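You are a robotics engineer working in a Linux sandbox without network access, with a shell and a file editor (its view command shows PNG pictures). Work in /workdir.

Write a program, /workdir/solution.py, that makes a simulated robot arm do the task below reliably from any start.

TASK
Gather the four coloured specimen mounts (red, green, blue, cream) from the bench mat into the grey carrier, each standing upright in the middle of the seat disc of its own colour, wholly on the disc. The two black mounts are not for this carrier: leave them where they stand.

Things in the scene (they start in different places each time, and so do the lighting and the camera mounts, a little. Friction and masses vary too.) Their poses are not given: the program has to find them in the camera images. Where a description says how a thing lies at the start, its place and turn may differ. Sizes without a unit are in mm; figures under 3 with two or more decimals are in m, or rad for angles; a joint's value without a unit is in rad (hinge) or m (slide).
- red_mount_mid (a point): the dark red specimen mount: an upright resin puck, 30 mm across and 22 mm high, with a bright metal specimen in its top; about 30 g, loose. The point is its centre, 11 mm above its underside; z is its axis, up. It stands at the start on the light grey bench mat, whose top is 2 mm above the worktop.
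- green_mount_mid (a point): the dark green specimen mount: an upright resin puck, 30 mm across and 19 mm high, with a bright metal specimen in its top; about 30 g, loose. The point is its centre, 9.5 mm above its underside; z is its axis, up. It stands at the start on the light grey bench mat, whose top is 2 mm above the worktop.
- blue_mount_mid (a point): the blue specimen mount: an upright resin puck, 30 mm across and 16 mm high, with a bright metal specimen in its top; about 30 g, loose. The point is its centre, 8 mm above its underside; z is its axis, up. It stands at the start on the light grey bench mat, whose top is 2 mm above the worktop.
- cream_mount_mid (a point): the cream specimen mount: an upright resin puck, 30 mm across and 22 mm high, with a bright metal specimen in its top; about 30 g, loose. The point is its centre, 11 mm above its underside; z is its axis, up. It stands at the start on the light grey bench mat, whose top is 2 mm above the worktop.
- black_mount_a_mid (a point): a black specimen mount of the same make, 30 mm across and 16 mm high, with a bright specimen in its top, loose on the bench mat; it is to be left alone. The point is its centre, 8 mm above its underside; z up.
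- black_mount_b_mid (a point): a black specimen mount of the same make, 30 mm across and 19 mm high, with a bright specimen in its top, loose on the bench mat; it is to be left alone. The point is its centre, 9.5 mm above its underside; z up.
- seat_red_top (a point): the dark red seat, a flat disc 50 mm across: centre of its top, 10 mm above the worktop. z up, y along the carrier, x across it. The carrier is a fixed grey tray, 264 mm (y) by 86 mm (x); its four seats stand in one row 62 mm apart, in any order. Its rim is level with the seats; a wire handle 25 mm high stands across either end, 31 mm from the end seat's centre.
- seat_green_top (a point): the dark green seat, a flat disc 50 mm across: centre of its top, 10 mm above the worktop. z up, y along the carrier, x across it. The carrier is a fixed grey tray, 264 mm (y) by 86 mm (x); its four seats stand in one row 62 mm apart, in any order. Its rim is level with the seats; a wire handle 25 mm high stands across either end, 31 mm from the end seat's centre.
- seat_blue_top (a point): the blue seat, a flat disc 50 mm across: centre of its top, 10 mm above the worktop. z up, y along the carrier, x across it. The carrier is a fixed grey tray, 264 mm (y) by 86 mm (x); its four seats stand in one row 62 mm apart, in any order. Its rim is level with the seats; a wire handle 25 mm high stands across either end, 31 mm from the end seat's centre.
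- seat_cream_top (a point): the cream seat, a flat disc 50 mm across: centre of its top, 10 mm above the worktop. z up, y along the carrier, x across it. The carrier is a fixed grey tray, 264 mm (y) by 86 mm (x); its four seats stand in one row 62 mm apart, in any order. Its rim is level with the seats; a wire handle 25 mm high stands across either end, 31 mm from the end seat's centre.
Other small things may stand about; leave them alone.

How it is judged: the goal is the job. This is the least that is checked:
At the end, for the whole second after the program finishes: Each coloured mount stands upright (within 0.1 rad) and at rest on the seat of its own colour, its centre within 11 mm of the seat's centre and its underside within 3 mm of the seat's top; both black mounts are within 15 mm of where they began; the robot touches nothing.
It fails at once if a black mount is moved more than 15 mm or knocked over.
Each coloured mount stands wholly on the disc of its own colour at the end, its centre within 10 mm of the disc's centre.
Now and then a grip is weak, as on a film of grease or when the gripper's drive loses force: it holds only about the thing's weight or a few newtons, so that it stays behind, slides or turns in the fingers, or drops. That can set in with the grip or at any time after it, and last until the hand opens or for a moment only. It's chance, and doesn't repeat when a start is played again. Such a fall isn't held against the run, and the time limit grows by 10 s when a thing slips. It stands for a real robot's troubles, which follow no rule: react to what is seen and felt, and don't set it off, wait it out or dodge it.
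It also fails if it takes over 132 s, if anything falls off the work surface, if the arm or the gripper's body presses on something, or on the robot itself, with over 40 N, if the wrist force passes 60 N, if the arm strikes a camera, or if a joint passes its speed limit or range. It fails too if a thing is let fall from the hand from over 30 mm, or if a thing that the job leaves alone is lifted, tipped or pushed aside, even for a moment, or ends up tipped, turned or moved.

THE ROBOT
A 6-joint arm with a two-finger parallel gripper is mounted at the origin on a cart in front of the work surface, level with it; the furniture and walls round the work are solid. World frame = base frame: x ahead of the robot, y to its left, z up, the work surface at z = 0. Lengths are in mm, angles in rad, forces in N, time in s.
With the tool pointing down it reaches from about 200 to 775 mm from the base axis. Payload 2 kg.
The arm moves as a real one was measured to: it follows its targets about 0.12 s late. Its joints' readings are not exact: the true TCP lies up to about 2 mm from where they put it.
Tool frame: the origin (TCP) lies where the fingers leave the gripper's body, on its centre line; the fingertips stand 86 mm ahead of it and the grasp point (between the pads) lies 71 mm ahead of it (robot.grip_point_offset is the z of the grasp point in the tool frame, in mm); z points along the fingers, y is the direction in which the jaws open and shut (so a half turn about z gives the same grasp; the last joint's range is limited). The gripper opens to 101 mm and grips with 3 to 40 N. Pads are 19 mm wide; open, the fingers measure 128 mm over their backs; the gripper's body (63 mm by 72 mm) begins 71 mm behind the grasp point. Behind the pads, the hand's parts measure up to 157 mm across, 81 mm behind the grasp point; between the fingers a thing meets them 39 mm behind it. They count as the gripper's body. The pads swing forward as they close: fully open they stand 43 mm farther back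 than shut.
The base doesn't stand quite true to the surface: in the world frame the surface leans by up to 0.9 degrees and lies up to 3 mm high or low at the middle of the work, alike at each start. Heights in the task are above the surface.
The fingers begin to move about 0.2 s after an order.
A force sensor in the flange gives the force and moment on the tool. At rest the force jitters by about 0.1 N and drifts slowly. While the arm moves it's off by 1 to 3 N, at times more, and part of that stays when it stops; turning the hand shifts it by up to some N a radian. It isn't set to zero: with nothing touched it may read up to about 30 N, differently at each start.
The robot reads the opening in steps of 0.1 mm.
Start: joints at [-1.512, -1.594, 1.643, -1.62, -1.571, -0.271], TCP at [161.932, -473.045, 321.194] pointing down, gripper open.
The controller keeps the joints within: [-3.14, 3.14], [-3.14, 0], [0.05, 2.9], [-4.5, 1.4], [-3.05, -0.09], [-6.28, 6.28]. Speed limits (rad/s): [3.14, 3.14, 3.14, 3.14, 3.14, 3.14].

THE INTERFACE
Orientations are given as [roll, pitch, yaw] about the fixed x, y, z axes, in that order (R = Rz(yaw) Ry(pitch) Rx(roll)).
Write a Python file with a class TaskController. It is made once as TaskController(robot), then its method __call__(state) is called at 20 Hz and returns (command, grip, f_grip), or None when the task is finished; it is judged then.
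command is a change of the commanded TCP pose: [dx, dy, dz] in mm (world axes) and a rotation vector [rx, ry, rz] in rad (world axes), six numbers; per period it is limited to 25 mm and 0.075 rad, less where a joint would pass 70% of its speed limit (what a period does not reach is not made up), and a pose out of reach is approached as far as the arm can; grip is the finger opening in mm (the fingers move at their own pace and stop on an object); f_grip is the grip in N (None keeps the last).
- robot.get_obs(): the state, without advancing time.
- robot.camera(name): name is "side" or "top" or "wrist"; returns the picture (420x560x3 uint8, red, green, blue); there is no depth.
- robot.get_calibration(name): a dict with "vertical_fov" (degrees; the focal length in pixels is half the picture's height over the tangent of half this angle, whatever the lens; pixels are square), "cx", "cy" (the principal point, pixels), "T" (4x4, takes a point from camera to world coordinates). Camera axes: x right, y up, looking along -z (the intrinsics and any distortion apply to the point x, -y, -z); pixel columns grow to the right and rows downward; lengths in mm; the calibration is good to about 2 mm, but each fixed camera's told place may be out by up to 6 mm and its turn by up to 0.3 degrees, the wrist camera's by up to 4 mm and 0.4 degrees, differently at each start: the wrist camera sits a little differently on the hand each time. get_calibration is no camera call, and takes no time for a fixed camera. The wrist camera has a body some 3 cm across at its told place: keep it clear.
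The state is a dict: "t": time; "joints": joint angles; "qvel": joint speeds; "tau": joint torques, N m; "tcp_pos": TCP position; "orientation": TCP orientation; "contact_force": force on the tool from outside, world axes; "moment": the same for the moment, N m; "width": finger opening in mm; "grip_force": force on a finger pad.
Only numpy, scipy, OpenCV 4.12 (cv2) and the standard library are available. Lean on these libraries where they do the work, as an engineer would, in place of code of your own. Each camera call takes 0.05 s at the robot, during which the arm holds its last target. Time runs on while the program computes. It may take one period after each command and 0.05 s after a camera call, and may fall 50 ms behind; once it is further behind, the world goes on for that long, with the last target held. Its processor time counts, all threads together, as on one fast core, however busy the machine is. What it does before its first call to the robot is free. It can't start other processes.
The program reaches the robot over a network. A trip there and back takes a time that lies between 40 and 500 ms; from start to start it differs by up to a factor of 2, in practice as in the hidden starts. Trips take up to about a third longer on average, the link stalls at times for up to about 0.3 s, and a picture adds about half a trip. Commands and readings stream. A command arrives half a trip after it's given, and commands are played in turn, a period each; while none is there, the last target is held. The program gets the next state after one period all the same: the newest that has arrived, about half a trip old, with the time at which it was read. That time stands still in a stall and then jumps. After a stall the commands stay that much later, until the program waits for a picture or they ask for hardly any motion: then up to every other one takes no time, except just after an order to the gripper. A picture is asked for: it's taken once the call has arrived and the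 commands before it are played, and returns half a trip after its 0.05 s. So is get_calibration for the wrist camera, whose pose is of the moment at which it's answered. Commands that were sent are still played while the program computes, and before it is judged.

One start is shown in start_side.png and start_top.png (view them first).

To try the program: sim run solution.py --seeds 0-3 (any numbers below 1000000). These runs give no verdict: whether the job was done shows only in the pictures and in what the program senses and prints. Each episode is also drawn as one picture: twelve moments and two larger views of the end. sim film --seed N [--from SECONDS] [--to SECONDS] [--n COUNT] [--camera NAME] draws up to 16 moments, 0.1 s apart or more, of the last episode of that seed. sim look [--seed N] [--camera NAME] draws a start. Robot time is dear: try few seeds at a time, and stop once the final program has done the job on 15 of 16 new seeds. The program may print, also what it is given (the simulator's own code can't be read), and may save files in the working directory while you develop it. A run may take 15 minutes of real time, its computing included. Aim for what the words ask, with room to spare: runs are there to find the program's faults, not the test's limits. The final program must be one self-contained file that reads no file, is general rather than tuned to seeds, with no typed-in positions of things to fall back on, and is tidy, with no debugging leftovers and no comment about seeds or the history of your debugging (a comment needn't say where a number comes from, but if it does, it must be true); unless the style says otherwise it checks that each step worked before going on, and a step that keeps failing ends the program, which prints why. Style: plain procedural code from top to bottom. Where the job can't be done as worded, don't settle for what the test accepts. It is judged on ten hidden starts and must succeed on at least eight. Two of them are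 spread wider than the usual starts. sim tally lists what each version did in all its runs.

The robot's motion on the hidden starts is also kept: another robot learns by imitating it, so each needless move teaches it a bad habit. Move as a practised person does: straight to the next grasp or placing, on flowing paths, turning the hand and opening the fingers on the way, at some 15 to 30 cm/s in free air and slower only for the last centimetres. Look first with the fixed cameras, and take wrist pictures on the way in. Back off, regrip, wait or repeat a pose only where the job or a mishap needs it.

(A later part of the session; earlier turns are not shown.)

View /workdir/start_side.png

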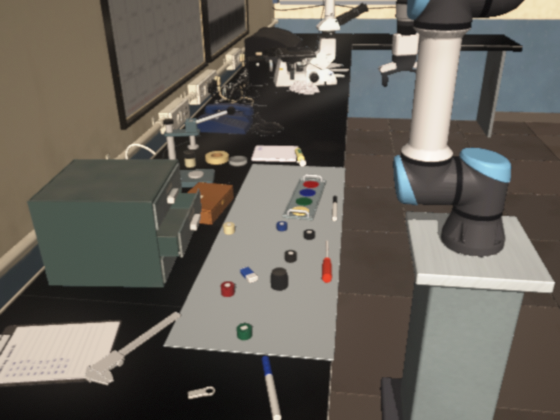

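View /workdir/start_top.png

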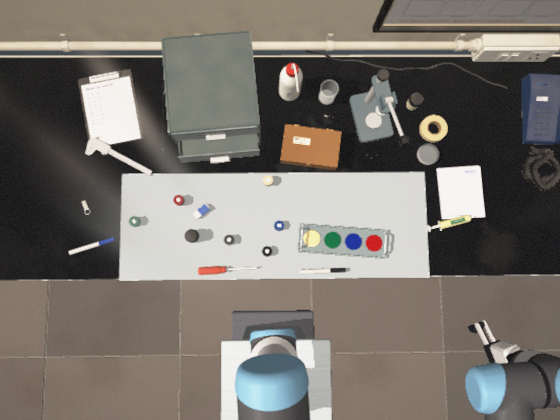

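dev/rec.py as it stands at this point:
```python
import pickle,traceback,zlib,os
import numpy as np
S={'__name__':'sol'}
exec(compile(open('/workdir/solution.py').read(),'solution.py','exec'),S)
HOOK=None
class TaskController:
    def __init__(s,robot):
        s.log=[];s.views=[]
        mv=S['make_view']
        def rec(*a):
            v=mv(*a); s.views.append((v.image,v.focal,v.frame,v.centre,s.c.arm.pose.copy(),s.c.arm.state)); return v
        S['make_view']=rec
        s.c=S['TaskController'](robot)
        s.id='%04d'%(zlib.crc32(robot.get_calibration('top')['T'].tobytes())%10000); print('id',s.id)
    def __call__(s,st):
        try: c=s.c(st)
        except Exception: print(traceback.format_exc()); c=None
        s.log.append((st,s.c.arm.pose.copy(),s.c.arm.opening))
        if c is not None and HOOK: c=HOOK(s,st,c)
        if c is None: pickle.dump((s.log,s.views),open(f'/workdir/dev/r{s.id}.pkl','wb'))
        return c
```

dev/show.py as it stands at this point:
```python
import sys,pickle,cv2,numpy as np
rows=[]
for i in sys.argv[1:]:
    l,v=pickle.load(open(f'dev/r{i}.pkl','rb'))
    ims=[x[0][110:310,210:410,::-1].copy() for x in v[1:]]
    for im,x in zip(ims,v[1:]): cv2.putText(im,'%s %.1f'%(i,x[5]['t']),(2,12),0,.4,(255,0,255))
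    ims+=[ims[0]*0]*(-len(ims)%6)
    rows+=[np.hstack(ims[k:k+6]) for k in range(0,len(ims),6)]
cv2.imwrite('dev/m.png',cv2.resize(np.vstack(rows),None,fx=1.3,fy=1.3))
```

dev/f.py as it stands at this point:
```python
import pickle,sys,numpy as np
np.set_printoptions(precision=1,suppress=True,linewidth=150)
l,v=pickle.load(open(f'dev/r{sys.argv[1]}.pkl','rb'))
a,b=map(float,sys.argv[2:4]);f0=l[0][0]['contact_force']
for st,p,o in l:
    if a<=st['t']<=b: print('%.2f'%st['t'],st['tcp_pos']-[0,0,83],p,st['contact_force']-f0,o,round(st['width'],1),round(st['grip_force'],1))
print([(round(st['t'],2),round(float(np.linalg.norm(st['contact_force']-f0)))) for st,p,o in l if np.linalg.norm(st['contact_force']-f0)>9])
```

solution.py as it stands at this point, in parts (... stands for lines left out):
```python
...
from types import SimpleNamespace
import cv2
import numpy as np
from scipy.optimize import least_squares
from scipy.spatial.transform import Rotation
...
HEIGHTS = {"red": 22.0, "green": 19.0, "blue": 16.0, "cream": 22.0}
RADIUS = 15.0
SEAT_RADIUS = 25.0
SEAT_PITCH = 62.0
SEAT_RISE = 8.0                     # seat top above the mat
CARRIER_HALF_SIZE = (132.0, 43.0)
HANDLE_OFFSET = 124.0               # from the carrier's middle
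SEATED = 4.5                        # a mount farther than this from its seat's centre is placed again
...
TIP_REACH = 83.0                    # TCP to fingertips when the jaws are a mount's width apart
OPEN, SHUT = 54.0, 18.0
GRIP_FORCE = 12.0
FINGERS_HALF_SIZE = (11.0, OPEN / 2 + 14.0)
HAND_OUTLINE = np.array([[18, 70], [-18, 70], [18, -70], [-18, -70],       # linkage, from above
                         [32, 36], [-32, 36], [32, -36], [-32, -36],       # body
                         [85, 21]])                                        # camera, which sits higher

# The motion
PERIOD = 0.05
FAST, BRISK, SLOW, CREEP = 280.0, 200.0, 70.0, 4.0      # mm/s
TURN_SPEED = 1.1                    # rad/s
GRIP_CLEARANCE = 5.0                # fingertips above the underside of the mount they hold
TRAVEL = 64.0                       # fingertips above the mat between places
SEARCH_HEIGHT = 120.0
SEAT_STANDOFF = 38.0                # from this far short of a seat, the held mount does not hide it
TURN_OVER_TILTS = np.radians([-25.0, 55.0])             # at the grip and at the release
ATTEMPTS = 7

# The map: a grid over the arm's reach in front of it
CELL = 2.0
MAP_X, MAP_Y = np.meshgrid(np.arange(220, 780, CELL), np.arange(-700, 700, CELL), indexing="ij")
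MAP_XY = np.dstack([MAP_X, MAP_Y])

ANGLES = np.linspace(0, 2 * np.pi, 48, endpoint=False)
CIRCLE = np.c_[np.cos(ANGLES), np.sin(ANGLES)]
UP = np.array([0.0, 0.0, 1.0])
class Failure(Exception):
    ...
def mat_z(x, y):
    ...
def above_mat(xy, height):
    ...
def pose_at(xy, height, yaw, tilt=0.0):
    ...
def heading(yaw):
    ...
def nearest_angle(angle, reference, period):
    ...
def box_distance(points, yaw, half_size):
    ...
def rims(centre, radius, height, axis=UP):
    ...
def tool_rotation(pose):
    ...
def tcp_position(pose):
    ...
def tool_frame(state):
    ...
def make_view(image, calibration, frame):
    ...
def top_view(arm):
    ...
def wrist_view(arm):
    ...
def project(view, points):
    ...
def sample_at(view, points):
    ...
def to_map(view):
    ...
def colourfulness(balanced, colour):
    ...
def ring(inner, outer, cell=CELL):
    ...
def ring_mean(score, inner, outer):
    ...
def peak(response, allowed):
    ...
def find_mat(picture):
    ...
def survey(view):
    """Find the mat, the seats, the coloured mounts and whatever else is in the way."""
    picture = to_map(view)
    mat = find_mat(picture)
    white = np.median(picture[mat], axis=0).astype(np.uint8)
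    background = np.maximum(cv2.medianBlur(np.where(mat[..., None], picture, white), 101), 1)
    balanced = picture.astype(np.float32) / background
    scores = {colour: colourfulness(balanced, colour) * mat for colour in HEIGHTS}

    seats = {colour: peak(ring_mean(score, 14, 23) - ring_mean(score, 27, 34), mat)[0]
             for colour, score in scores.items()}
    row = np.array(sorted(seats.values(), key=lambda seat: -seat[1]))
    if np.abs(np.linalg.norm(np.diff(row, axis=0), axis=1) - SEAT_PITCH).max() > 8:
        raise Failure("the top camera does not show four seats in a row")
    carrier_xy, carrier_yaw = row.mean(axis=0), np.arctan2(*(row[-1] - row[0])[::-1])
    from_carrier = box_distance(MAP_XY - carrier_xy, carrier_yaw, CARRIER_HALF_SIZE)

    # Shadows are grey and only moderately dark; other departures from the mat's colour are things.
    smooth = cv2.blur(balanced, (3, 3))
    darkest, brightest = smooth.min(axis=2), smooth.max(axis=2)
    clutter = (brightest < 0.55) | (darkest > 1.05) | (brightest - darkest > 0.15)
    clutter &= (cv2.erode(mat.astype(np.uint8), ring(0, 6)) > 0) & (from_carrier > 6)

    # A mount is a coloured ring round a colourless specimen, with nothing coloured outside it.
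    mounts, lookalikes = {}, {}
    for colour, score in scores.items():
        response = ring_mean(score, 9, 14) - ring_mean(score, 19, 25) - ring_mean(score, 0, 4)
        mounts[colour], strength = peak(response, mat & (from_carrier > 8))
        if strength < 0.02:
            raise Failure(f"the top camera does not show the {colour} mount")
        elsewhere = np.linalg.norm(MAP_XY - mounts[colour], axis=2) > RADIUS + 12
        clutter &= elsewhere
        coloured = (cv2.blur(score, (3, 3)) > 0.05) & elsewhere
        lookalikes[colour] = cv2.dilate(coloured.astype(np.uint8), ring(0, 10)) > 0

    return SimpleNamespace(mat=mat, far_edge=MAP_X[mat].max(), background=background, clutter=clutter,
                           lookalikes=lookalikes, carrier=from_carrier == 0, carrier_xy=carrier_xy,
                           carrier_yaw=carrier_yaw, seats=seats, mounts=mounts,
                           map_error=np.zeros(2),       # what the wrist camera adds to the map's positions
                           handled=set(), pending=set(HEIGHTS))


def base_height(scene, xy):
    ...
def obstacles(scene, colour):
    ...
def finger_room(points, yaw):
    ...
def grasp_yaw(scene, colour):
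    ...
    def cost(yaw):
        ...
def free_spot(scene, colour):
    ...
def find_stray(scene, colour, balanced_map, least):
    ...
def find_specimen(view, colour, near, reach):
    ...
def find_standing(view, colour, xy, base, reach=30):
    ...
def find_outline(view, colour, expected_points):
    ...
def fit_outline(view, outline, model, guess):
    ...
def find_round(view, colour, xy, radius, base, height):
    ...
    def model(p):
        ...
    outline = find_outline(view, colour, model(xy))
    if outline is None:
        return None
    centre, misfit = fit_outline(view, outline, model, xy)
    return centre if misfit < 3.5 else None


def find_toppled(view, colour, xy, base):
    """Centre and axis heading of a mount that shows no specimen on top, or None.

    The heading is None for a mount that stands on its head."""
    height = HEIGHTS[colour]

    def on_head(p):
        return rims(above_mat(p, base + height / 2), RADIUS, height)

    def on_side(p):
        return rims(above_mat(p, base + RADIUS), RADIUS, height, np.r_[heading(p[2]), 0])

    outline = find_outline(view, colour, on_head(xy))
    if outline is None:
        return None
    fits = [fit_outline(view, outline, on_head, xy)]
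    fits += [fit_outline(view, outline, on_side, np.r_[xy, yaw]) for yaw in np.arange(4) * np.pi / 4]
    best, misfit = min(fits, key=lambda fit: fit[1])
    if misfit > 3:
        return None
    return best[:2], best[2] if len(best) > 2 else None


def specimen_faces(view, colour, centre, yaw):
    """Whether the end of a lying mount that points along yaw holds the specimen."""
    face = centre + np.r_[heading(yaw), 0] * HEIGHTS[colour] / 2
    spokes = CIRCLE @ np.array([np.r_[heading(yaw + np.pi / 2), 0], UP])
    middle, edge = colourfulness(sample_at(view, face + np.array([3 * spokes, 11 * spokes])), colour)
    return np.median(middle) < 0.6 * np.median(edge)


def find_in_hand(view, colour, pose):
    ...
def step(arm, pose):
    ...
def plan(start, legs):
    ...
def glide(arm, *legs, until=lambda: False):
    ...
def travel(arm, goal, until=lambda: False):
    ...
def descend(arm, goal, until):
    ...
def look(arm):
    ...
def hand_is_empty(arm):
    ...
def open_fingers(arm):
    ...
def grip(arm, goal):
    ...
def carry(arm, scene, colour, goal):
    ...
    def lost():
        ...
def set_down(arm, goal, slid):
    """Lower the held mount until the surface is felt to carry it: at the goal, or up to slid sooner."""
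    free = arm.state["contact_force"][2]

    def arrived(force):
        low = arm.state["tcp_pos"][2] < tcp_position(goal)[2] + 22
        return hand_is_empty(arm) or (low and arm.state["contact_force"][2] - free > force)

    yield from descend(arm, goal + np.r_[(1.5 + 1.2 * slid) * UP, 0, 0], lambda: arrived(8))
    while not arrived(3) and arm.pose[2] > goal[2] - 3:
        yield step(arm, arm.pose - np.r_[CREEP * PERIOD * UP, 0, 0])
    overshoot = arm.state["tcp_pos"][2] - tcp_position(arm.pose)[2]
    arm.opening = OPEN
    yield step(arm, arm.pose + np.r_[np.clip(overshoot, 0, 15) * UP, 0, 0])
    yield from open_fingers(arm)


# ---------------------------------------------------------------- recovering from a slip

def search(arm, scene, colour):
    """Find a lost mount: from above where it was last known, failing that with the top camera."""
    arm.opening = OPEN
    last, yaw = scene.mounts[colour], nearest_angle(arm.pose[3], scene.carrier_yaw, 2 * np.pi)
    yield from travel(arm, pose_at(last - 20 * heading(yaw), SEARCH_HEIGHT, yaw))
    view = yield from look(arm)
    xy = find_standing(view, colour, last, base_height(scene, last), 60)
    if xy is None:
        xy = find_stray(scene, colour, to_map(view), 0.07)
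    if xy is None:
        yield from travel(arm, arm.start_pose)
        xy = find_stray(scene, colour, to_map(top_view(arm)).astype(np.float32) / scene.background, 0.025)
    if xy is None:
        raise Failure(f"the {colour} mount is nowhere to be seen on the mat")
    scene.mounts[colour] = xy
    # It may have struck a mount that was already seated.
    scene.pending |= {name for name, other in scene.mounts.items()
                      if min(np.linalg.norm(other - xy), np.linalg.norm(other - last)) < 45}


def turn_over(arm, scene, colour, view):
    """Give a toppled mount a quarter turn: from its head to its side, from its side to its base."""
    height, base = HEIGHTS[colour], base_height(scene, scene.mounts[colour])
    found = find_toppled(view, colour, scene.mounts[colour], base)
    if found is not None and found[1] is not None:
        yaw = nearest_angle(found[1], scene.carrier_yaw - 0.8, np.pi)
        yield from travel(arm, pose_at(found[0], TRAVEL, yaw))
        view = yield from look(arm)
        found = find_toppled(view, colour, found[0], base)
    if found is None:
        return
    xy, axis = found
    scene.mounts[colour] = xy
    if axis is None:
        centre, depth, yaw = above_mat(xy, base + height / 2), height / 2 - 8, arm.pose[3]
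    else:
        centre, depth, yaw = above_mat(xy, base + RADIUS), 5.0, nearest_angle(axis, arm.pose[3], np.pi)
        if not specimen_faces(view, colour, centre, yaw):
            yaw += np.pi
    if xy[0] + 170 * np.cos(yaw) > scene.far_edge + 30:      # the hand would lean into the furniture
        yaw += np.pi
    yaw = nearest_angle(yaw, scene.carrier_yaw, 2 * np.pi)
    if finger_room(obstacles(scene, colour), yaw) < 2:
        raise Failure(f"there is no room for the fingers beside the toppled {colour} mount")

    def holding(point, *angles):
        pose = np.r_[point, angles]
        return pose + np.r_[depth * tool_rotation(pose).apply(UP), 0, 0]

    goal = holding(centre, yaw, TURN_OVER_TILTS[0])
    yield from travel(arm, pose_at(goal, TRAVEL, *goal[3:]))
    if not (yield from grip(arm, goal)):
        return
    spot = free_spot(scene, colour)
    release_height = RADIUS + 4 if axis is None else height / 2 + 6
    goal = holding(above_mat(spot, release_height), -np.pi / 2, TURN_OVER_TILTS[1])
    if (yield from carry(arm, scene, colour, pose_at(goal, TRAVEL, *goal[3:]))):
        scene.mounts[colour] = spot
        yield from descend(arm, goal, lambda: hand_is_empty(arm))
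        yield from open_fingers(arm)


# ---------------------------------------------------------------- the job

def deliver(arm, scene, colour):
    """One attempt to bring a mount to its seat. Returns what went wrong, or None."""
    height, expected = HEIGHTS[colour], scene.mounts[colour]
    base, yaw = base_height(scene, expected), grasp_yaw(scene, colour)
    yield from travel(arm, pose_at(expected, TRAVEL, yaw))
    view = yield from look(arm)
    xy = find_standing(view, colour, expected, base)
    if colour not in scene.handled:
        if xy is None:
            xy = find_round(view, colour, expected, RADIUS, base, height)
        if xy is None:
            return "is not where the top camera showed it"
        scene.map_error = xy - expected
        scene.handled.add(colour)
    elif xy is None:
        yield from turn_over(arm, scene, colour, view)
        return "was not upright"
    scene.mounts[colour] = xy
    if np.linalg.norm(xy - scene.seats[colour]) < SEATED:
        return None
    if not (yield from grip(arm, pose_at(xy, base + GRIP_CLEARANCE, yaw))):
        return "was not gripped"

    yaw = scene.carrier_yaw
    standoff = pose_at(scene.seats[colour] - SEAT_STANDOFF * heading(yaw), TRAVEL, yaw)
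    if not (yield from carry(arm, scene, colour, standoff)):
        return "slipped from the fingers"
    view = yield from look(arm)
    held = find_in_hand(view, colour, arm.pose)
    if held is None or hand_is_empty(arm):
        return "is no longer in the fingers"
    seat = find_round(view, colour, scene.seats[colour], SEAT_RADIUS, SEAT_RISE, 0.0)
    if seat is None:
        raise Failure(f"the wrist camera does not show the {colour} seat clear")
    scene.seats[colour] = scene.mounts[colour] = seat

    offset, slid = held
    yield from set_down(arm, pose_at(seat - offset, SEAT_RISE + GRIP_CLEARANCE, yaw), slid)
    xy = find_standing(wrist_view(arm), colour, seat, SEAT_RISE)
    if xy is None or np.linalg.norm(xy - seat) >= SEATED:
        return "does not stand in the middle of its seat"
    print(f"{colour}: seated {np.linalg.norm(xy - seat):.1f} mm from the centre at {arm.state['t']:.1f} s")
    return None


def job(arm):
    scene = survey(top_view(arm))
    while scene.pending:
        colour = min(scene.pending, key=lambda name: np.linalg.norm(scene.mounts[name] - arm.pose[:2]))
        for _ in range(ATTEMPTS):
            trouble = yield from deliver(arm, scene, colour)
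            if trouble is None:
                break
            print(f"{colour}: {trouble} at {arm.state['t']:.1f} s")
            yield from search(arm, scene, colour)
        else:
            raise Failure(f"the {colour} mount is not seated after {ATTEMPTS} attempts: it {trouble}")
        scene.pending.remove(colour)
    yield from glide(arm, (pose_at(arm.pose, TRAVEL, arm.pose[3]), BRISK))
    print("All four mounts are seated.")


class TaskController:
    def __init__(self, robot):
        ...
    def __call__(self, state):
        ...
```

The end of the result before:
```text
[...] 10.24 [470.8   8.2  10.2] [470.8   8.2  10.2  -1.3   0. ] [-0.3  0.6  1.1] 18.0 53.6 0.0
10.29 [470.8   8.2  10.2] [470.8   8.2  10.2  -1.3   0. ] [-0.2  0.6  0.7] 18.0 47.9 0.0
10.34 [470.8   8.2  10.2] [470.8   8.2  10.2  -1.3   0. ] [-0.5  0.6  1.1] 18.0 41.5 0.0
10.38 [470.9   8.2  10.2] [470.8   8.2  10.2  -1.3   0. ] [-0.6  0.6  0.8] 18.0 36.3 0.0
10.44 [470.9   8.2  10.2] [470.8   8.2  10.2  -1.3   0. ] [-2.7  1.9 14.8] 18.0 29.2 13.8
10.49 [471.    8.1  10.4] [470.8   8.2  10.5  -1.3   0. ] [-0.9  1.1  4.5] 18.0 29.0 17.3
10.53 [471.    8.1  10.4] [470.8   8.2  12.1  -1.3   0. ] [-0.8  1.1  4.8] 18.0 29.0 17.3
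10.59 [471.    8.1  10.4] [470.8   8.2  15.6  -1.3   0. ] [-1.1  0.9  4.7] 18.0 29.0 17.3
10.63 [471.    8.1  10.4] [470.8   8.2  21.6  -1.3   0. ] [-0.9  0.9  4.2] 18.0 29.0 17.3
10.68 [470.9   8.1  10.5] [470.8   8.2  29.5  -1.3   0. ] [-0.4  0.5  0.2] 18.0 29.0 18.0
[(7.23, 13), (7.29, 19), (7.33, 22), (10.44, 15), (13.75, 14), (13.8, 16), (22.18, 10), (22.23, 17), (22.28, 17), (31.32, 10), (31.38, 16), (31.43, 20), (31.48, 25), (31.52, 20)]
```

```bash
cd /workdir; python3 - <<'E'
s=open('solution.py').read()
s=s.replace("    if np.linalg.norm(xy - scene.seats[colour]) < SEATED:\n","    if colour in scene.seen_seats and np.linalg.norm(xy - scene.seats[colour]) < SEATED:\n")
s=s.replace("    scene.seats[colour] = scene.mounts[colour] = seat\n","    scene.seats[colour] = scene.mounts[colour] = seat\n    scene.seen_seats.add(colour)\n")
s=s.replace("handled=set(), pending","handled=set(), seen_seats=set(), pending")
open('solution.py','w').write(s)
E
sim run dev/rec.py --seeds 21-28
```

```text
seed 21: ran (38.61 s, 0.15 s of it while the program computed)
  peaks (forces smoothed over 0.04 s; joint_speed as a share of its limit): {'wrist_N': 9.31, 'joint_speed': 0.3}
  printed:
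    id 0783
    red: seated 0.1 mm from the centre at 8.7 s
    cream: seated 0.1 mm from the centre at 17.8 s
    blue: seated 0.1 mm from the centre at 27.4 s
    green: seated 0.3 mm from the centre at 36.6 s
    All four mounts are seated.
seed 22: ran (42.28 s, 0.12 s of it while the program computed)
  peaks (forces smoothed over 0.04 s; joint_speed as a share of its limit): {'wrist_N': 8.95, 'joint_speed': 0.39}
  printed:
    id 7788
    green: slipped from the fingers at 5.5 s
    green: seated 0.1 mm from the centre at 12.7 s
    cream: seated 0.1 mm from the centre at 20.1 s
    blue: slipped from the fingers at 24.4 s
    blue: seated 0.4 mm from the centre at 31.2 s
    red: seated 0.1 mm from the centre at 40.3 s
    All four mounts are seated.
seed 23: ran (34.93 s, 0.23 s of it while the program computed)
  peaks (forces smoothed over 0.04 s; joint_speed as a share of its limit): {'wrist_N': 19.1, 'joint_speed': 0.28}
  printed:
    id 9661
    green: seated 0.2 mm from the centre at 9.2 s
    red: seated 0.0 mm from the centre at 16.6 s
    blue: seated 0.1 mm from the centre at 24.6 s
    cream: seated 0.2 mm from the centre at 33.0 s
    All four mounts are seated.
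seed 24: ran (39.29 s, 0.3 s of it while the program computed)
  peaks (forces smoothed over 0.04 s; joint_speed as a share of its limit): {'wrist_N': 8.86, 'joint_speed': 0.34}
  printed:
    id 0918
    blue: seated 0.0 mm from the centre at 8.6 s
    red: seated 0.3 mm from the centre at 16.4 s
    green: seated 0.2 mm from the centre at 26.2 s
    cream: seated 0.2 mm from the centre at 37.3 s
    All four mounts are seated.
seed 25: ran (40.28 s, 0.17 s of it while the program computed)
  peaks (forces smoothed over 0.04 s; joint_speed as a share of its limit): {'wrist_N': 9.56, 'joint_speed': 0.27}
  printed:
    id 4116
    blue: seated 0.1 mm from the centre at 8.2 s
    red: seated 0.2 mm from the centre at 17.3 s
    cream: seated 0.3 mm from the centre at 28.1 s
    green: seated 0.2 mm from the centre at 38.3 s
    All four mounts are seated.
seed 26: ran (36.68 s, 0.23 s of it while the program computed)
  peaks (forces smoothed over 0.04 s; joint_speed as a share of its limit): {'wrist_N': 7.39, 'joint_speed': 0.38}
  printed:
    id 4983
    blue: seated 0.2 mm from the centre at 8.9 s
    cream: seated 0.3 mm from the centre at 17.1 s
    green: seated 0.1 mm from the centre at 25.8 s
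    red: seated 0.3 mm from the centre at 34.7 s
    All four mounts are seated.
seed 27: ran (38.47 s, 0.12 s of it while the program computed)
  peaks (forces smoothed over 0.04 s; joint_speed as a share of its limit): {'wrist_N': 9.62, 'joint_speed': 0.26}
  printed:
    id 3731
    red: seated 0.3 mm from the centre at 8.1 s
    blue: seated 0.1 mm from the centre at 15.6 s
    cream: seated 0.4 mm from the centre at 25.8 s
    green: seated 0.5 mm from the centre at 36.5 s
    All four mounts are seated.
seed 28: ran (38.68 s, 0.17 s of it while the program computed)
  peaks (forces smoothed over 0.04 s; joint_speed as a share of its limit): {'wrist_N': 10.19, 'joint_speed': 0.45}
  printed:
    id 0192
    blue: seated 0.4 mm from the centre at 9.4 s
    red: seated 0.4 mm from the centre at 18.3 s
    green: seated 0.0 mm from the centre at 27.3 s
    cream: seated 0.1 mm from the centre at 36.7 s
    All four mounts are seated.
seed 21 drawn, picture: /workdir/pics/film_13_21.png
seed 22 drawn, picture: /workdir/pics/film_13_22.png
seed 23 drawn, picture: /workdir/pics/film_13_23.png
seed 24 drawn, picture: /workdir/pics/film_13_24.png
seed 25 drawn, picture: /workdir/pics/film_13_25.png
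seed 26 drawn, picture: /workdir/pics/film_13_26.png
seed 27 drawn, picture: /workdir/pics/film_13_27.png
seed 28 drawn, picture: /workdir/pics/film_13_28.png
8 run
```

```bash
cd /workdir; python3 dev/show.py 7788 9661; python3 dev/f.py 7788 4.3 8.5; python3 dev/f.py 7788 23.2 24.6;python3 dev/f.py 9661 0 0
```

View /workdir/dev/m.png

View /workdir/pics/film_13_22.png

```text
4.34 [603.3   2.9   9.7] [603.3   2.9   9.7  -2.6   0. ] [0.3 1.3 1.4] 18.0 54.0 0.0
4.38 [603.3   3.    9.7] [603.3   2.9   9.7  -2.6   0. ] [0.6 1.8 1.3] 18.0 51.0 0.0
4.43 [603.3   2.9   9.7] [603.3   2.9   9.7  -2.6   0. ] [0.5 1.5 1.2] 18.0 44.8 0.0
4.48 [603.3   2.9   9.7] [603.3   2.9   9.7  -2.6   0. ] [0.6 1.7 1. ] 18.0 38.4 0.0
4.54 [603.3   3.    9.7] [603.3   2.9   9.7  -2.6   0. ] [0.4 1.7 1.3] 18.0 31.0 0.1
4.59 [603.4   2.9   9.8] [603.3   2.9   9.7  -2.6   0. ] [-0.   1.4  2.8] 18.0 29.2 11.1
4.64 [603.4   2.9   9.8] [603.3   2.9  10.   -2.6   0. ] [0.3 1.7 3.2] 18.0 29.2 11.1
4.69 [603.4   2.9   9.8] [603.3   2.9  11.6  -2.6   0. ] [0.1 1.5 2.9] 18.0 29.2 11.1
4.69 [603.4   2.9   9.8] [603.3   2.9  15.3  -2.6   0. ] [0.1 1.5 2.9] 18.0 29.2 11.1
4.69 [603.4   2.9   9.8] [603.3   2.9  21.5  -2.6   0. ] [0.1 1.5 2.9] 18.0 29.2 11.1
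4.69 [603.4   2.9   9.8] [603.3   2.9  29.7  -2.6   0. ] [0.1 1.5 2.9] 18.0 29.2 11.1
4.69 [603.4   2.9   9.8] [603.3   2.9  39.2  -2.6   0. ] [0.1 1.5 2.9] 18.0 29.2 11.1
4.69 [603.4   2.9   9.8] [603.2   2.9  48.6  -2.6   0. ] [0.1 1.5 2.9] 18.0 29.2 11.1
4.99 [603.3   2.9  10. ] [602.5   2.8  56.9  -2.6   0. ] [0.1 2.1 0.8] 18.0 29.9 1.1
5.04 [603.3   3.   10.1] [600.6   2.5  63.1  -2.6   0. ] [0.4 1.9 0.8] 18.0 29.9 1.1
5.08 [603.3   3.   10.4] [597.3   2.   66.8  -2.6   0. ] [ 0.6  1.7 -0.3] 18.0 29.9 1.0
5.14 [603.2   3.   12.3] [592.4   1.2  68.4  -2.6   0. ] [-0.2  2.3 -0.5] 18.0 29.9 0.9
5.19 [603.1   3.   16. ] [585.9   0.2  68.8  -2.5   0. ] [-1.1  1.7 -2.1] 18.0 29.9 1.0
5.24 [603.1   3.   21.6] [578.4  -0.9  68.8  -2.5   0. ] [ 0.2  2.  -1.3] 18.0 29.7 1.0
5.29 [603.2   3.   29.1] [570.2  -2.2  68.8  -2.4   0. ] [-0.3  1.4 -2.1] 18.0 25.4 0.0
5.34 [603.3   2.9  37.8] [564.4  -3.1  68.9  -2.4   0. ] [ 0.2  1.4 -0.7] 18.0 18.3 0.0
5.39 [603.1   2.8  46.6] [561.1  -3.6  68.9  -2.4   0. ] [1.1 2.  0.6] 18.0 17.9 0.0
5.44 [602.2   2.7  54.4] [559.9  -3.8  68.9  -2.4   0. ] [0.6 2.5 1.1] 18.0 17.9 0.0
5.49 [600.3   2.4  60.6] [560.2  -3.7  69.2  -2.4   0. ] [2.  3.  1.2] 54.0 17.9 0.0
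5.54 [597.    1.9  64.7] [561.8  -3.1  70.7  -2.4   0. ] [1.5 2.1 1.6] 54.0 17.9 0.0
5.59 [592.3   1.1  67. ] [565.4  -1.8  74.2  -2.4   0. ] [2.  1.9 1.5] 54.0 17.9 0.0
5.64 [586.2   0.2  68.1] [571.4   0.3  80.   -2.4   0. ] [0.1 1.8 0.7] 54.0 17.9 0.0
5.69 [579.2  -0.9  68.6] [579.4   3.3  87.8  -2.4   0. ] [-1.   0.2  1.2] 54.0 17.9 0.0
5.74 [572.4  -1.9  68.8] [588.6   6.6  96.7  -2.4   0. ] [-0.1  1.3  0.5] 54.0 17.9 0.0
5.79 [566.9  -2.7  68.9] [597.9  10.  105.6  -2.4   0. ] [-1.6  2.2  0.4] 54.0 17.9 0.0
5.84 [563.3  -3.3  69. ] [605.9  12.9 113.4  -2.4   0. ] [-0.2  1.8  0.6] 54.0 17.9 0.0
5.89 [561.6  -3.5  69.2] [611.9  15.  119.2  -2.4   0. ] [-0.3  1.2 -0. ] 54.0 17.9 0.0
5.94 [561.3  -3.3  69.8] [615.5  16.3 122.7  -2.4   0. ] [-0.4  2.  -0.5] 54.0 17.9 0.0
5.99 [562.8  -2.7  71.5] [617.1  16.9 124.2  -2.4   0. ] [-1.8  0.9 -0.6] 54.0 17.9 0.0
6.04 [566.2  -1.5  74.9] [617.4  17.  124.5  -2.4   0. ] [-2.1  1.8 -0.4] 54.0 23.1 0.0
6.09 [571.8   0.5  80.3] [617.4  17.  124.5  -2.4   0. ] [-3.3  1.6 -0.9] 54.0 29.3 0.0
6.13 [577.8   2.6  86.1] [617.4  17.  124.5  -2.4   0. ] [-1.9  0.6 -0.4] 54.0 34.7 0.0
6.19 [587.6   6.   95.5] [617.4  17.  124.5  -2.4   0. ] [0.4 2.3 0.3] 54.0 42.1 0.0
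6.24 [596.2   9.  103.8] [617.3  16.9 124.2  -2.4   0. ] [ 0.3  1.7 -0.2] 54.0 48.5 0.0
6.62 [617.3  17.  124.4] [617.   16.6 122.7  -2.4   0. ] [-0.5  0.6  0.1] 54.0 54.0 0.0
6.67 [617.4  17.  124.5] [616.1  15.7 119.2  -2.4   0. ] [-0.4  0.8  0.2] 54.0 54.0 0.0
6.72 [617.4  17.  124.4] [614.7  14.2 113.4  -2.4   0. ] [-0.4  1.2 -0.1] 54.0 54.0 0.0
6.78 [617.3  16.8 123.9] [612.8  12.2 105.6  -2.5   0. ] [-0.9  1.   1. ] 54.0 54.0 0.0
6.83 [616.9  16.4 122.4] [610.7   9.9  96.6  -2.5   0. ] [0.2 1.2 1.1] 54.0 54.0 0.0
6.88 [616.3  15.6 119.3] [608.5   7.6  87.6  -2.5   0. ] [-0.4  1.7  0.7] 54.0 54.0 0.0
6.92 [615.1  14.3 114.2] [606.6   5.6  79.8  -2.6   0. ] [0.4 1.5 1.7] 54.0 54.0 0.0
6.97 [613.5  12.5 107.3] [605.2   4.1  74.   -2.6   0. ] [1.2 1.9 0.5] 54.0 54.0 0.0
7.03 [611.5  10.5  99.2] [604.4   3.2  70.5  -2.6   0. ] [1.5 1.3 0.6] 54.0 54.0 0.0
7.08 [609.4   8.4  90.9] [604.    2.8  69.   -2.6   0. ] [-1.   1.2 -0.8] 54.0 54.0 0.0
7.12 [607.5   6.5  83.2] [603.9   2.7  68.7  -2.6   0. ] [0.1 1.6 1.5] 54.0 54.0 0.0
7.17 [606.2   5.2  78. ] [603.9   2.7  68.7  -2.6   0. ] [-0.3  1.8  0.1] 54.0 54.0 0.0
7.22 [604.9   3.9  73. ] [603.9   2.7  68.7  -2.6   0. ] [-1.1  1.8 -0.3] 54.0 54.0 0.0
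7.28 [604.3   3.2  70.5] [603.9   2.7  68.7  -2.6   0. ] [ 0.3  1.8 -0.3] 54.0 54.0 0.0
7.33 [604.1   2.9  69.5] [603.9   2.7  67.9  -2.6   0. ] [0.1 2.3 0.3] 54.0 54.0 0.0
7.52 [603.9   2.7  68.7] [603.9   2.7  64.6  -2.6   0. ] [-0.3  1.8 -0.1] 54.0 54.0 0.0
7.57 [603.9   2.7  68.7] [603.8   2.6  58.   -2.6   0. ] [-0.4  2.3 -0.2] 54.0 54.0 0.0
7.62 [603.9   2.7  68.5] [603.7   2.6  48.5  -2.6   0. ] [-0.5  2.1  0.5] 54.0 54.0 0.0
7.66 [604.    2.7  67.6] [603.5   2.5  38.3  -2.6   0. ] [-0.   2.5  0.5] 54.0 54.0 0.0
7.72 [604.1   2.7  64.3] [603.5   2.5  29.7  -2.6   0. ] [-0.3  2.9  1.8] 54.0 54.0 0.0
7.77 [604.1   2.6  58.6] [603.4   2.4  23.7  -2.6   0. ] [0.2 2.  2.7] 54.0 54.0 0.0
7.82 [604.    2.5  50.7] [603.4   2.4  19.7  -2.6   0. ] [-1.3  2.5  2.3] 54.0 54.0 0.0
7.86 [603.8   2.5  43.3] [603.4   2.4  16.5  -2.6   0. ] [-0.4  2.2  1.7] 54.0 54.0 0.0
7.92 [603.6   2.5  33.6] [603.4   2.4  13.7  -2.6   0. ] [0.4 2.1 0.2] 54.0 54.0 0.0
7.97 [603.4   2.5  27. ] [603.4   2.4  11.6  -2.6   0. ] [-0.4  2.6 -0.3] 54.0 54.0 0.0
8.02 [603.3   2.5  22. ] [603.4   2.4  10.3  -2.6   0. ] [-0.5  2.2  1. ] 54.0 54.0 0.0
8.07 [603.3   2.4  18.2] [603.4   2.4   9.8  -2.6   0. ] [-0.8  2.1  0.1] 54.0 54.0 0.0
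8.12 [603.3   2.4  15.1] [603.4   2.4   9.7  -2.6   0. ] [-0.   2.1  0.4] 54.0 54.0 0.0
8.17 [603.4   2.4  12.8] [603.4   2.4   9.7  -2.6   0. ] [-0.2  2.3  0.4] 18.0 54.0 0.0
8.22 [603.3   2.4  11.2] [603.4   2.4   9.7  -2.6   0. ] [-0.1  1.8  0.7] 18.0 54.0 0.0
8.26 [603.3   2.4  10.5] [603.4   2.4   9.7  -2.6   0. ] [0.4 2.1 0.6] 18.0 54.0 0.0
8.32 [603.3   2.4   9.9] [603.4   2.4   9.7  -2.6   0. ] [0.7 2.2 0.8] 18.0 54.0 0.0
8.36 [603.4   2.4   9.8] [603.4   2.4   9.7  -2.6   0. ] [0.5 2.  0.8] 18.0 54.0 0.0
8.41 [603.4   2.4   9.7] [603.4   2.4   9.7  -2.6   0. ] [0.3 1.9 0.9] 18.0 54.0 0.0
8.47 [603.4   2.4   9.7] [603.4   2.4   9.7  -2.6   0. ] [0.2 1.8 0.4] 18.0 50.0 0.0
[(12.21, 10), (19.63, 11), (30.78, 9), (39.87, 10)]
23.22 [571.4 205.7  13.8] [571.5 205.7   8.4  -1.5   0. ] [-1.   0.5  0.4] 54.0 54.0 0.0
23.26 [571.4 205.7  11.9] [571.5 205.7   8.4  -1.5   0. ] [-1.4  0.3  0.5] 18.0 54.0 0.0
23.32 [571.4 205.7   9.9] [571.5 205.7   8.4  -1.5   0. ] [-0.4  0.7  1. ] 18.0 54.0 0.0
23.37 [571.4 205.7   9. ] [571.5 205.7   8.4  -1.5   0. ] [-0.2  0.2  0.9] 18.0 54.0 0.0
23.42 [571.4 205.7   8.6] [571.5 205.7   8.4  -1.5   0. ] [-1.2  0.6  0.8] 18.0 54.0 0.0
23.47 [571.4 205.7   8.5] [571.5 205.7   8.4  -1.5   0. ] [-1.   0.4  0.6] 18.0 54.0 0.0
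23.52 [571.4 205.7   8.4] [571.5 205.7   8.4  -1.5   0. ] [-1.1  0.4  0.7] 18.0 54.0 0.0
23.57 [571.4 205.7   8.4] [571.5 205.7   8.4  -1.5   0. ] [-1.1  0.4  0.6] 18.0 50.0 0.0
23.62 [571.5 205.7   8.4] [571.5 205.7   8.4  -1.5   0. ] [-0.9  0.6  1. ] 18.0 43.8 0.0
23.66 [571.5 205.7   8.4] [571.5 205.7   8.4  -1.5   0. ] [-0.9  0.7  0.7] 18.0 38.4 0.0
23.72 [571.5 205.7   8.4] [571.5 205.7   8.4  -1.5   0. ] [-0.9  0.4  1. ] 18.0 31.0 0.2
23.76 [571.6 205.7   8.5] [571.5 205.7   8.4  -1.5   0. ] [-0.5  0.5  2.3] 18.0 29.2 10.9
23.82 [571.6 205.7   8.5] [571.5 205.7   8.7  -1.5   0. ] [-0.7  0.7  2.2] 18.0 29.2 10.9
23.87 [571.5 205.7   8.5] [571.5 205.7  10.3  -1.5   0. ] [-0.5  0.4  2. ] 18.0 29.2 10.9
23.92 [571.6 205.7   8.6] [571.5 205.7  14.   -1.5   0. ] [-0.8  0.2  1.9] 18.0 29.2 10.9
23.97 [571.5 205.7   8.6] [571.5 205.7  20.2  -1.5   0. ] [-0.6  0.2  0.1] 18.0 29.5 5.4
24.02 [571.4 205.7   9. ] [571.5 205.7  28.4  -1.5   0. ] [-1.1 -0.   0.2] 18.0 29.7 1.9
24.07 [571.3 205.7  10.6] [571.5 205.7  37.9  -1.5   0. ] [-1.2  0.8  0.3] 18.0 29.9 1.6
24.12 [571.3 205.7  13.9] [571.4 205.5  47.4  -1.5   0. ] [-1.1 -0.1 -0.6] 18.0 29.9 1.2
24.16 [571.3 205.7  18.2] [570.8 204.4  55.6  -1.5   0. ] [-1.6 -0.6 -0.2] 18.0 29.6 1.3
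24.22 [571.3 205.7  26.5] [569.9 202.4  59.9  -1.5   0. ] [-0.6  0.6 -1.4] 18.0 22.0 0.0
24.27 [571.4 205.6  35. ] [569.4 201.3  62.4  -1.5   0. ] [-0.5  0.4 -1.3] 18.0 18.1 0.0
24.32 [571.4 205.2  43.8] [569.2 200.9  63.3  -1.5   0. ] [ 0.4  1.5 -0.7] 18.0 17.9 0.0
24.37 [571.  204.3  51.5] [569.2 201.2  64.   -1.5   0. ] [0.9 0.7 1. ] 54.0 17.9 0.0
24.42 [570.5 203.1  57. ] [569.2 202.3  66.7  -1.5   0. ] [-0.8  0.2  1. ] 54.0 17.9 0.0
24.47 [569.9 202.1  60.4] [569.3 204.8  72.7  -1.5   0. ] [-1.3  0.3  1.5] 54.0 17.9 0.0
24.52 [569.6 201.5  62.4] [569.4 208.6  81.9  -1.5   0. ] [-0.8  1.4  0. ] 54.0 17.9 0.0
24.57 [569.3 201.7  64. ] [569.6 213.3  93.3  -1.5   0. ] [-0.3  0.4 -0.7] 54.0 17.9 0.0
[(12.21, 10), (19.63, 11), (30.78, 9), (39.87, 10)]
[(8.44, 12), (8.49, 15), (8.54, 18), (8.59, 20), (8.64, 13), (16.18, 11), (24.11, 11)]
```

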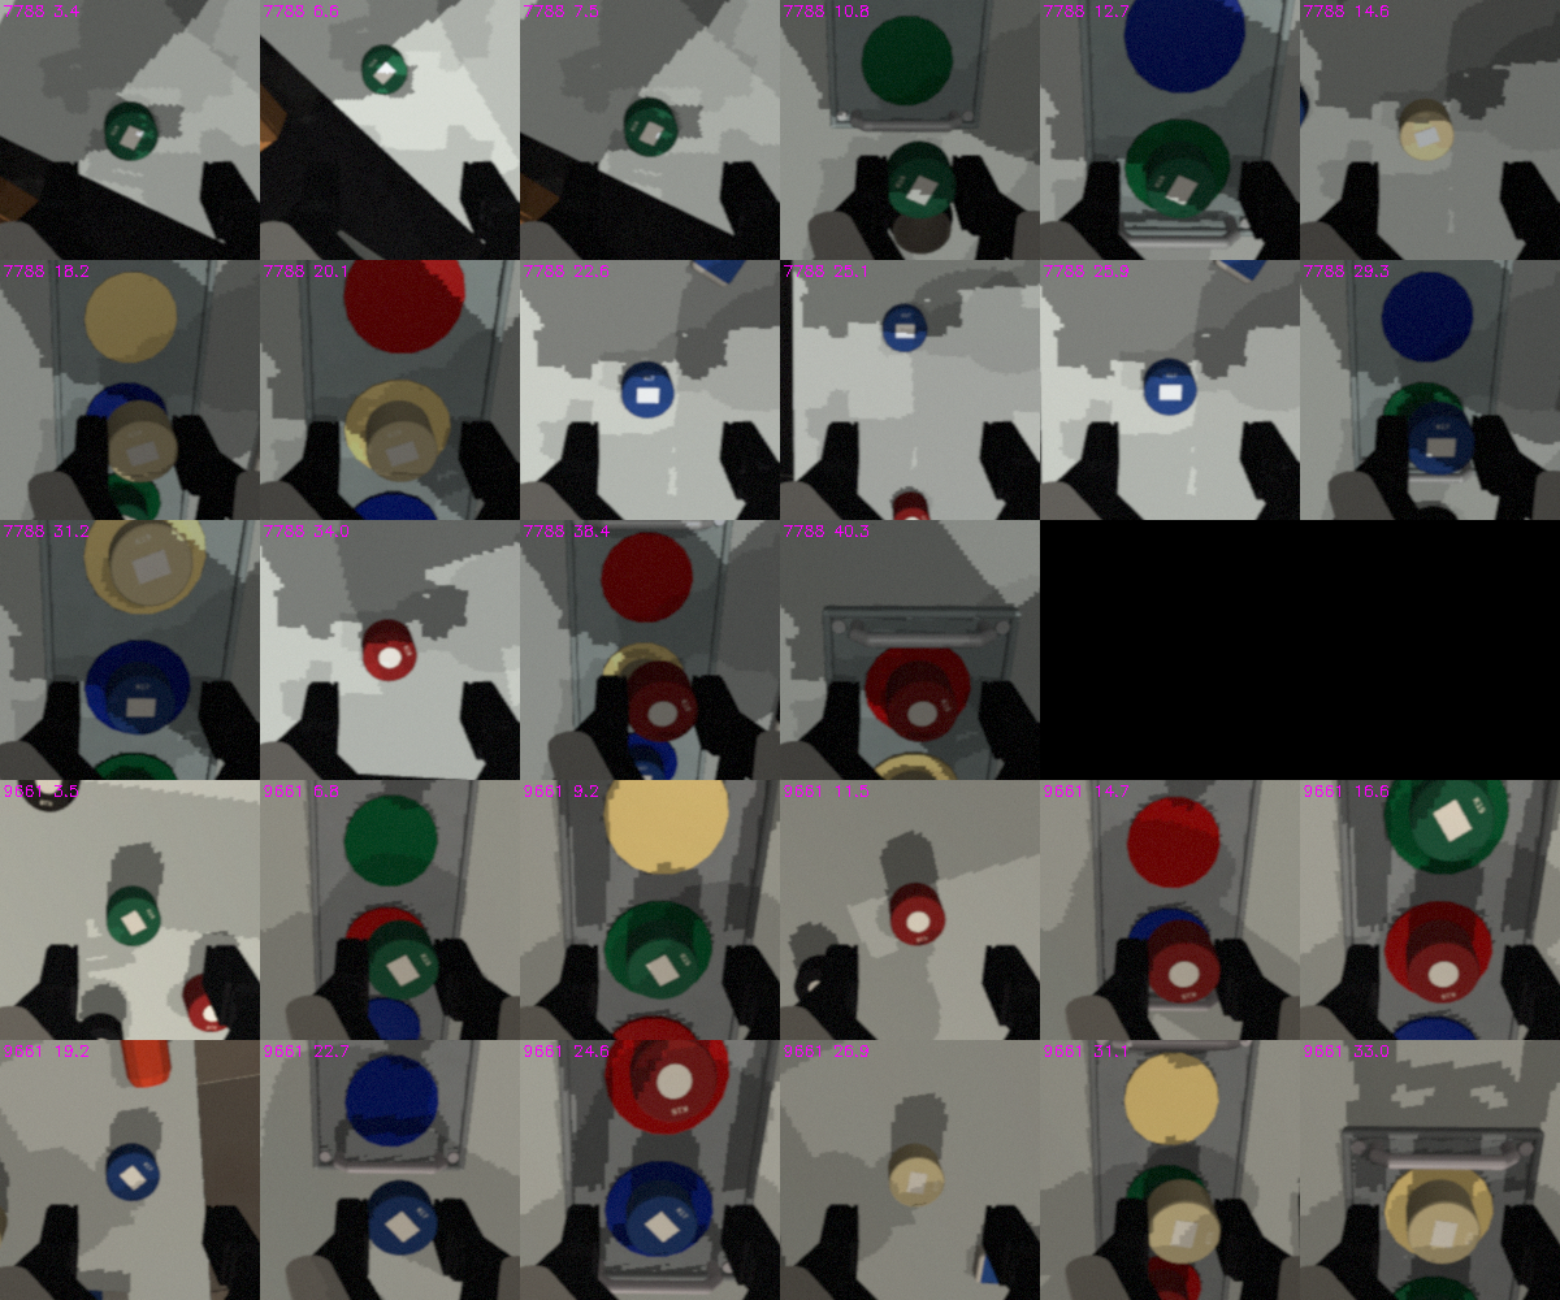

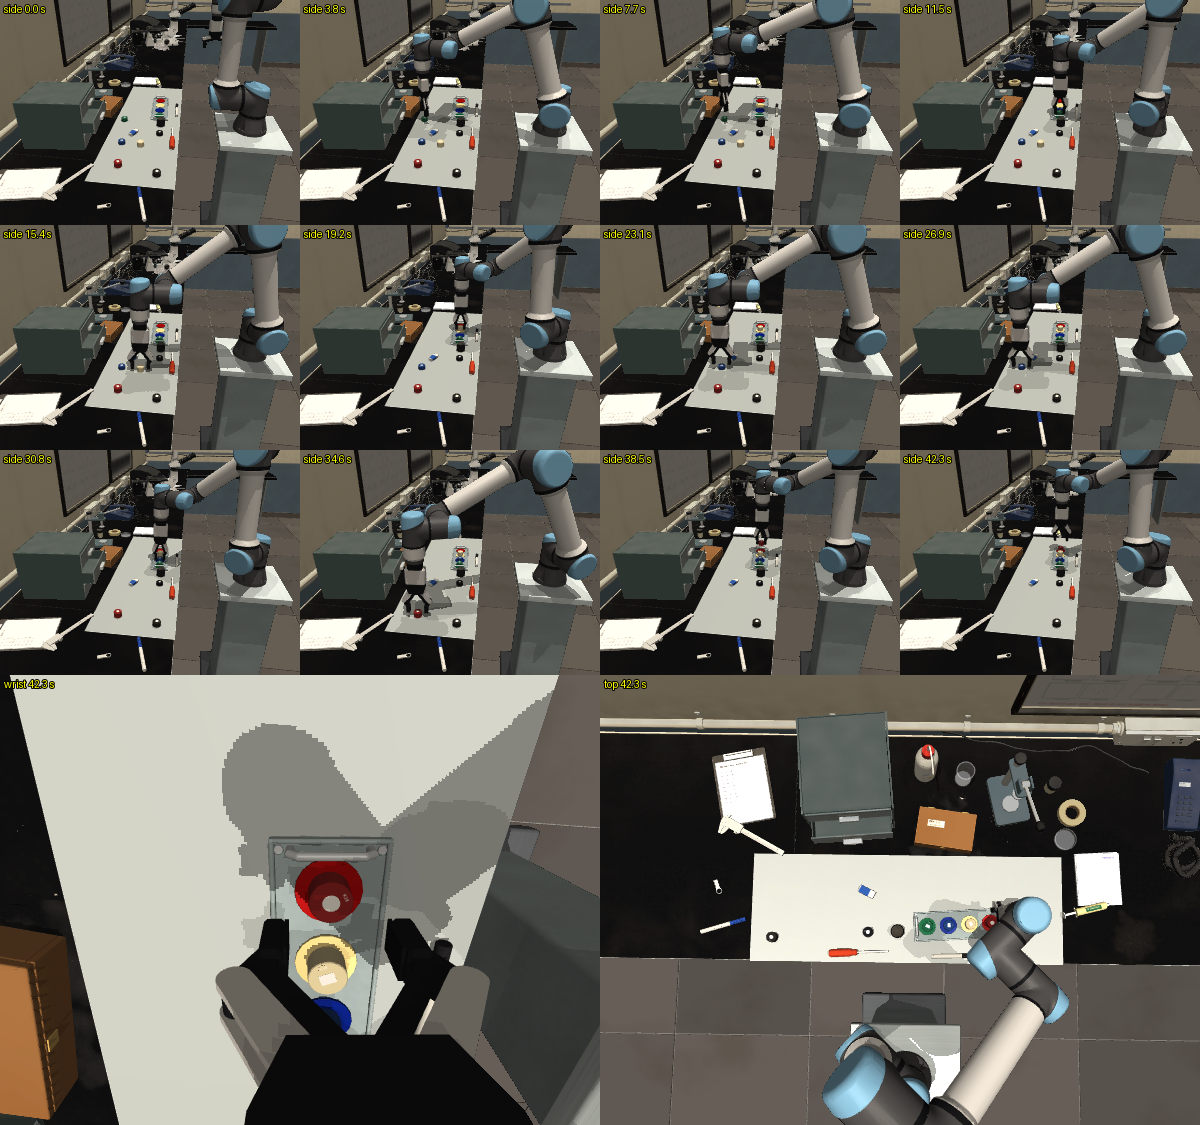

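```bash
cd /workdir; python3 - <<'E'
s=open('solution.py').read()
a=s.index("def search(");b=s.index("def turn_over(")
s=s[:a]+'''def find_anywhere(view, scene, colour):
    """Where a wrist picture shows a mount that may have moved or toppled, or None."""
    last = scene.mounts[colour]
    xy = find_standing(view, colour, last, base_height(scene, last), 60)
    return find_stray(scene, colour, to_map(view), 0.07) if xy is None else xy


def search(arm, scene, colour):
    """Find a lost mount from higher up, or failing that with the top camera and the arm out of its way."""
    yaw = scene.carrier_yaw
    yield from travel(arm, pose_at(scene.mounts[colour] - 50 * heading(yaw), SEARCH_HEIGHT, yaw))
    xy = find_anywhere((yield from look(arm)), scene, colour)
    if xy is None:
        yield from travel(arm, arm.start_pose)
        balanced = to_map(top_view(arm)).astype(np.float32) / scene.background
        xy = find_stray(scene, colour, balanced, 0.025)
    if xy is None:
        raise Failure(f"the {colour} mount is nowhere to be seen on the mat")
    return xy


'''+s[b:]
a=s.index("def deliver(");b=s.index("    scene.mounts[colour] = xy\n    if colour in scene.seen")
s=s[:a]+'''def deliver(arm, scene, colour):
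    """One attempt to bring a mount to its seat. Returns what went wrong, or None."""
    expected = scene.mounts[colour]
    base, yaw = base_height(scene, expected), grasp_yaw(scene, colour)
    arm.opening = OPEN
    yield from travel(arm, pose_at(expected, TRAVEL, yaw))
    view = yield from look(arm)
    xy = find_standing(view, colour, expected, base)
    if colour not in scene.handled:
        if xy is None:
            xy = find_round(view, colour, expected, RADIUS, base, HEIGHTS[colour])
        if xy is None:
            scene.mounts[colour] = yield from search(arm, scene, colour)
            return "was not where the top camera showed it"
        scene.map_error = xy - expected
        scene.handled.add(colour)
    elif xy is None or np.linalg.norm(xy - expected) > 10:
        xy = find_anywhere(view, scene, colour)
        scene.mounts[colour] = (yield from search(arm, scene, colour)) if xy is None else xy
        if xy is None or np.linalg.norm(xy - expected) > 10:
            return "had moved"
        yield from turn_over(arm, scene, colour, view)
        return "had toppled"
'''+s[b:]
s=s.replace('''            yield from search(arm, scene, colour)
        else:''','''            # It may have struck a seated neighbour, which is then checked again.
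            scene.pending |= {name for name, xy in scene.mounts.items()
                              if np.linalg.norm(xy - scene.mounts[colour]) < 45}
        else:''')
s=s.replace("ATTEMPTS = 7","ATTEMPTS = 9").replace("SEARCH_HEIGHT = 120.0","SEARCH_HEIGHT = 190.0")
s=s.replace('''        colour = min(scene.pending, key=lambda name: np.linalg.norm(scene.mounts[name] - arm.pose[:2]))
''','''        colour = min(sorted(scene.pending),
                     key=lambda name: np.linalg.norm(scene.mounts[name] - arm.pose[:2]))
''')
s=s.replace("    yield from open_fingers(arm)\n\n\n# ---------------------------------------------------------------- recovering","    yield from open_fingers(arm)\n\n\n# ---------------------------------------------------------------- recovering")
open('solution.py','w').write(s)
E
cat dev/rec.py > dev/drop.py; cat >> dev/drop.py <<'E'
done={}
_c=S['carry']; cur={}
def carry(arm,scene,colour,goal):
    cur.update(n=0,colour=colour,first=colour not in done); done[colour]=1
    r=yield from _c(arm,scene,colour,goal); cur.clear(); return r
S['carry']=carry
def HOOK(s,st,c):
    if cur.get('first'):
        cur['n']+=1; k={'red':12,'green':16,'blue':20,'cream':24}[cur['colour']]
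        if k<=cur['n']<k+3: return c[0],33,c[2]
    return c
E
cat dev/rec.py > dev/topple.py; cat >> dev/topple.py <<'E'
_d=S['deliver'];_f=S['specimen_faces'];_t=S['find_toppled'];seen=[];lie=[0]
def faces(*a):
    r=_f(*a); print('   faces',r)
    if lie[0]: lie[0]-=1; return not r
    return r
def top(*a):
    r=_t(*a); print('   toppled',r); return r
S['specimen_faces']=faces;S['find_toppled']=top
def deliver(arm,scene,colour):
    if colour not in seen:
        seen.append(colour)
        if len(seen)==2: lie[0]=1
        yield from S['travel'](arm,S['pose_at'](scene.mounts[colour],64,S['grasp_yaw'](scene,colour)))
        v=yield from S['look'](arm); scene.handled.add(colour)
        yield from S['turn_over'](arm,scene,colour,v); print('   staged',colour,scene.mounts[colour],arm.state['t'])
    return (yield from _d(arm,scene,colour))
S['deliver']=deliver
E
sim run dev/drop.py --seeds 30-31; sim run dev/topple.py --seeds 32
```

```text
seed 30: ran (43.41 s, 0.3 s of it while the program computed)
  peaks (forces smoothed over 0.04 s; joint_speed as a share of its limit): {'wrist_N': 29.74, 'joint_speed': 0.45}
  printed:
    id 5945
    cream: is no longer in the fingers at 6.6 s
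    cream: had moved at 7.2 s
    cream: seated 0.1 mm from the centre at 11.9 s
    blue: is no longer in the fingers at 17.2 s
    blue: had moved at 17.9 s
    blue: seated 0.3 mm from the centre at 22.2 s
    green: slipped from the fingers at 26.6 s
    green: had moved at 27.4 s
    green: seated 0.2 mm from the centre at 32.8 s
    red: slipped from the fingers at 38.0 s
    red: had moved at 38.9 s
    Stopped: there is no room for the fingers beside the toppled red mount
seed 31: ran (63.54 s, 0.3 s of it while the program computed)
  peaks (forces smoothed over 0.04 s; joint_speed as a share of its limit): {'wrist_N': 23.35, 'joint_speed': 0.43}
  printed:
    id 4063
    blue: is no longer in the fingers at 6.1 s
    blue: seated 0.3 mm from the centre at 11.6 s
    red: slipped from the fingers at 16.8 s
    red: had moved at 17.6 s
    red: seated 0.4 mm from the centre at 25.2 s
    green: slipped from the fingers at 31.1 s
    green: had moved at 31.9 s
    green: had toppled at 42.1 s
    green: seated 0.3 mm from the centre at 49.0 s
    cream: slipped from the fingers at 55.2 s
    cream: had moved at 56.1 s
    cream: seated 0.1 mm from the centre at 61.6 s
    All four mounts are seated.
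seed 30 drawn, picture: /workdir/pics/film_15_30.png
seed 31 drawn, picture: /workdir/pics/film_15_31.png
2 run
seed 32: ran (111.58 s, 0.49 s of it while the program computed)
  peaks (forces smoothed over 0.04 s; joint_speed as a share of its limit): {'wrist_N': 11.25, 'joint_speed': 0.53}
  printed:
    id 8566
       toppled (array([542.5847574, -68.5659936]), None)
       staged cream [540. 104.] 8.4833
       toppled (array([541.29905436, 105.57269338]), np.float64(1.5315077960422607))
       toppled (array([541.33309206, 105.57917946]), np.float64(1.5515049289864047))
       faces False
    cream: had toppled at 20.5 s
    cream: seated 0.5 mm from the centre at 28.5 s
       toppled (array([452.61945314,  20.86573277]), None)
       staged red [450.06551435 -12.82823178] 33.7667
    red: had moved at 34.8 s
    red: seated 0.3 mm from the centre at 41.4 s
       toppled (array([525.3214586, 314.2941479]), None)
       staged green [538. 214.] 50.55
       toppled (array([539.30293346, 220.20282206]), np.float64(1.540344360228389))
       toppled (array([539.07850475, 220.42344748]), np.float64(1.5021261380839421))
       faces False
    green: had toppled at 58.3 s
       toppled (array([541.10919581, 213.82125538]), None)
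    green: had toppled at 65.5 s
       toppled (array([543.28284377, 216.91243081]), np.float64(1.5269227723703807))
       toppled (array([543.15406419, 217.04330436]), np.float64(1.5052019456946493))
       faces True
    green: had toppled at 73.2 s
    green: seated 0.2 mm from the centre at 81.2 s
       toppled (array([467.88990289, 326.87644285]), None)
       staged blue [480. 258.] 89.5833
       toppled (array([481.21580317, 262.39226346]), np.float64(1.5198015241747236))
       toppled (array([481.32284475, 262.41687834]), np.float64(-1.611520164993495))
       faces False
    blue: had toppled at 101.8 s
    blue: seated 0.1 mm from the centre at 109.6 s
    All four mounts are seated.
seed 32 drawn, picture: /workdir/pics/film_16_32.png
1 run
```

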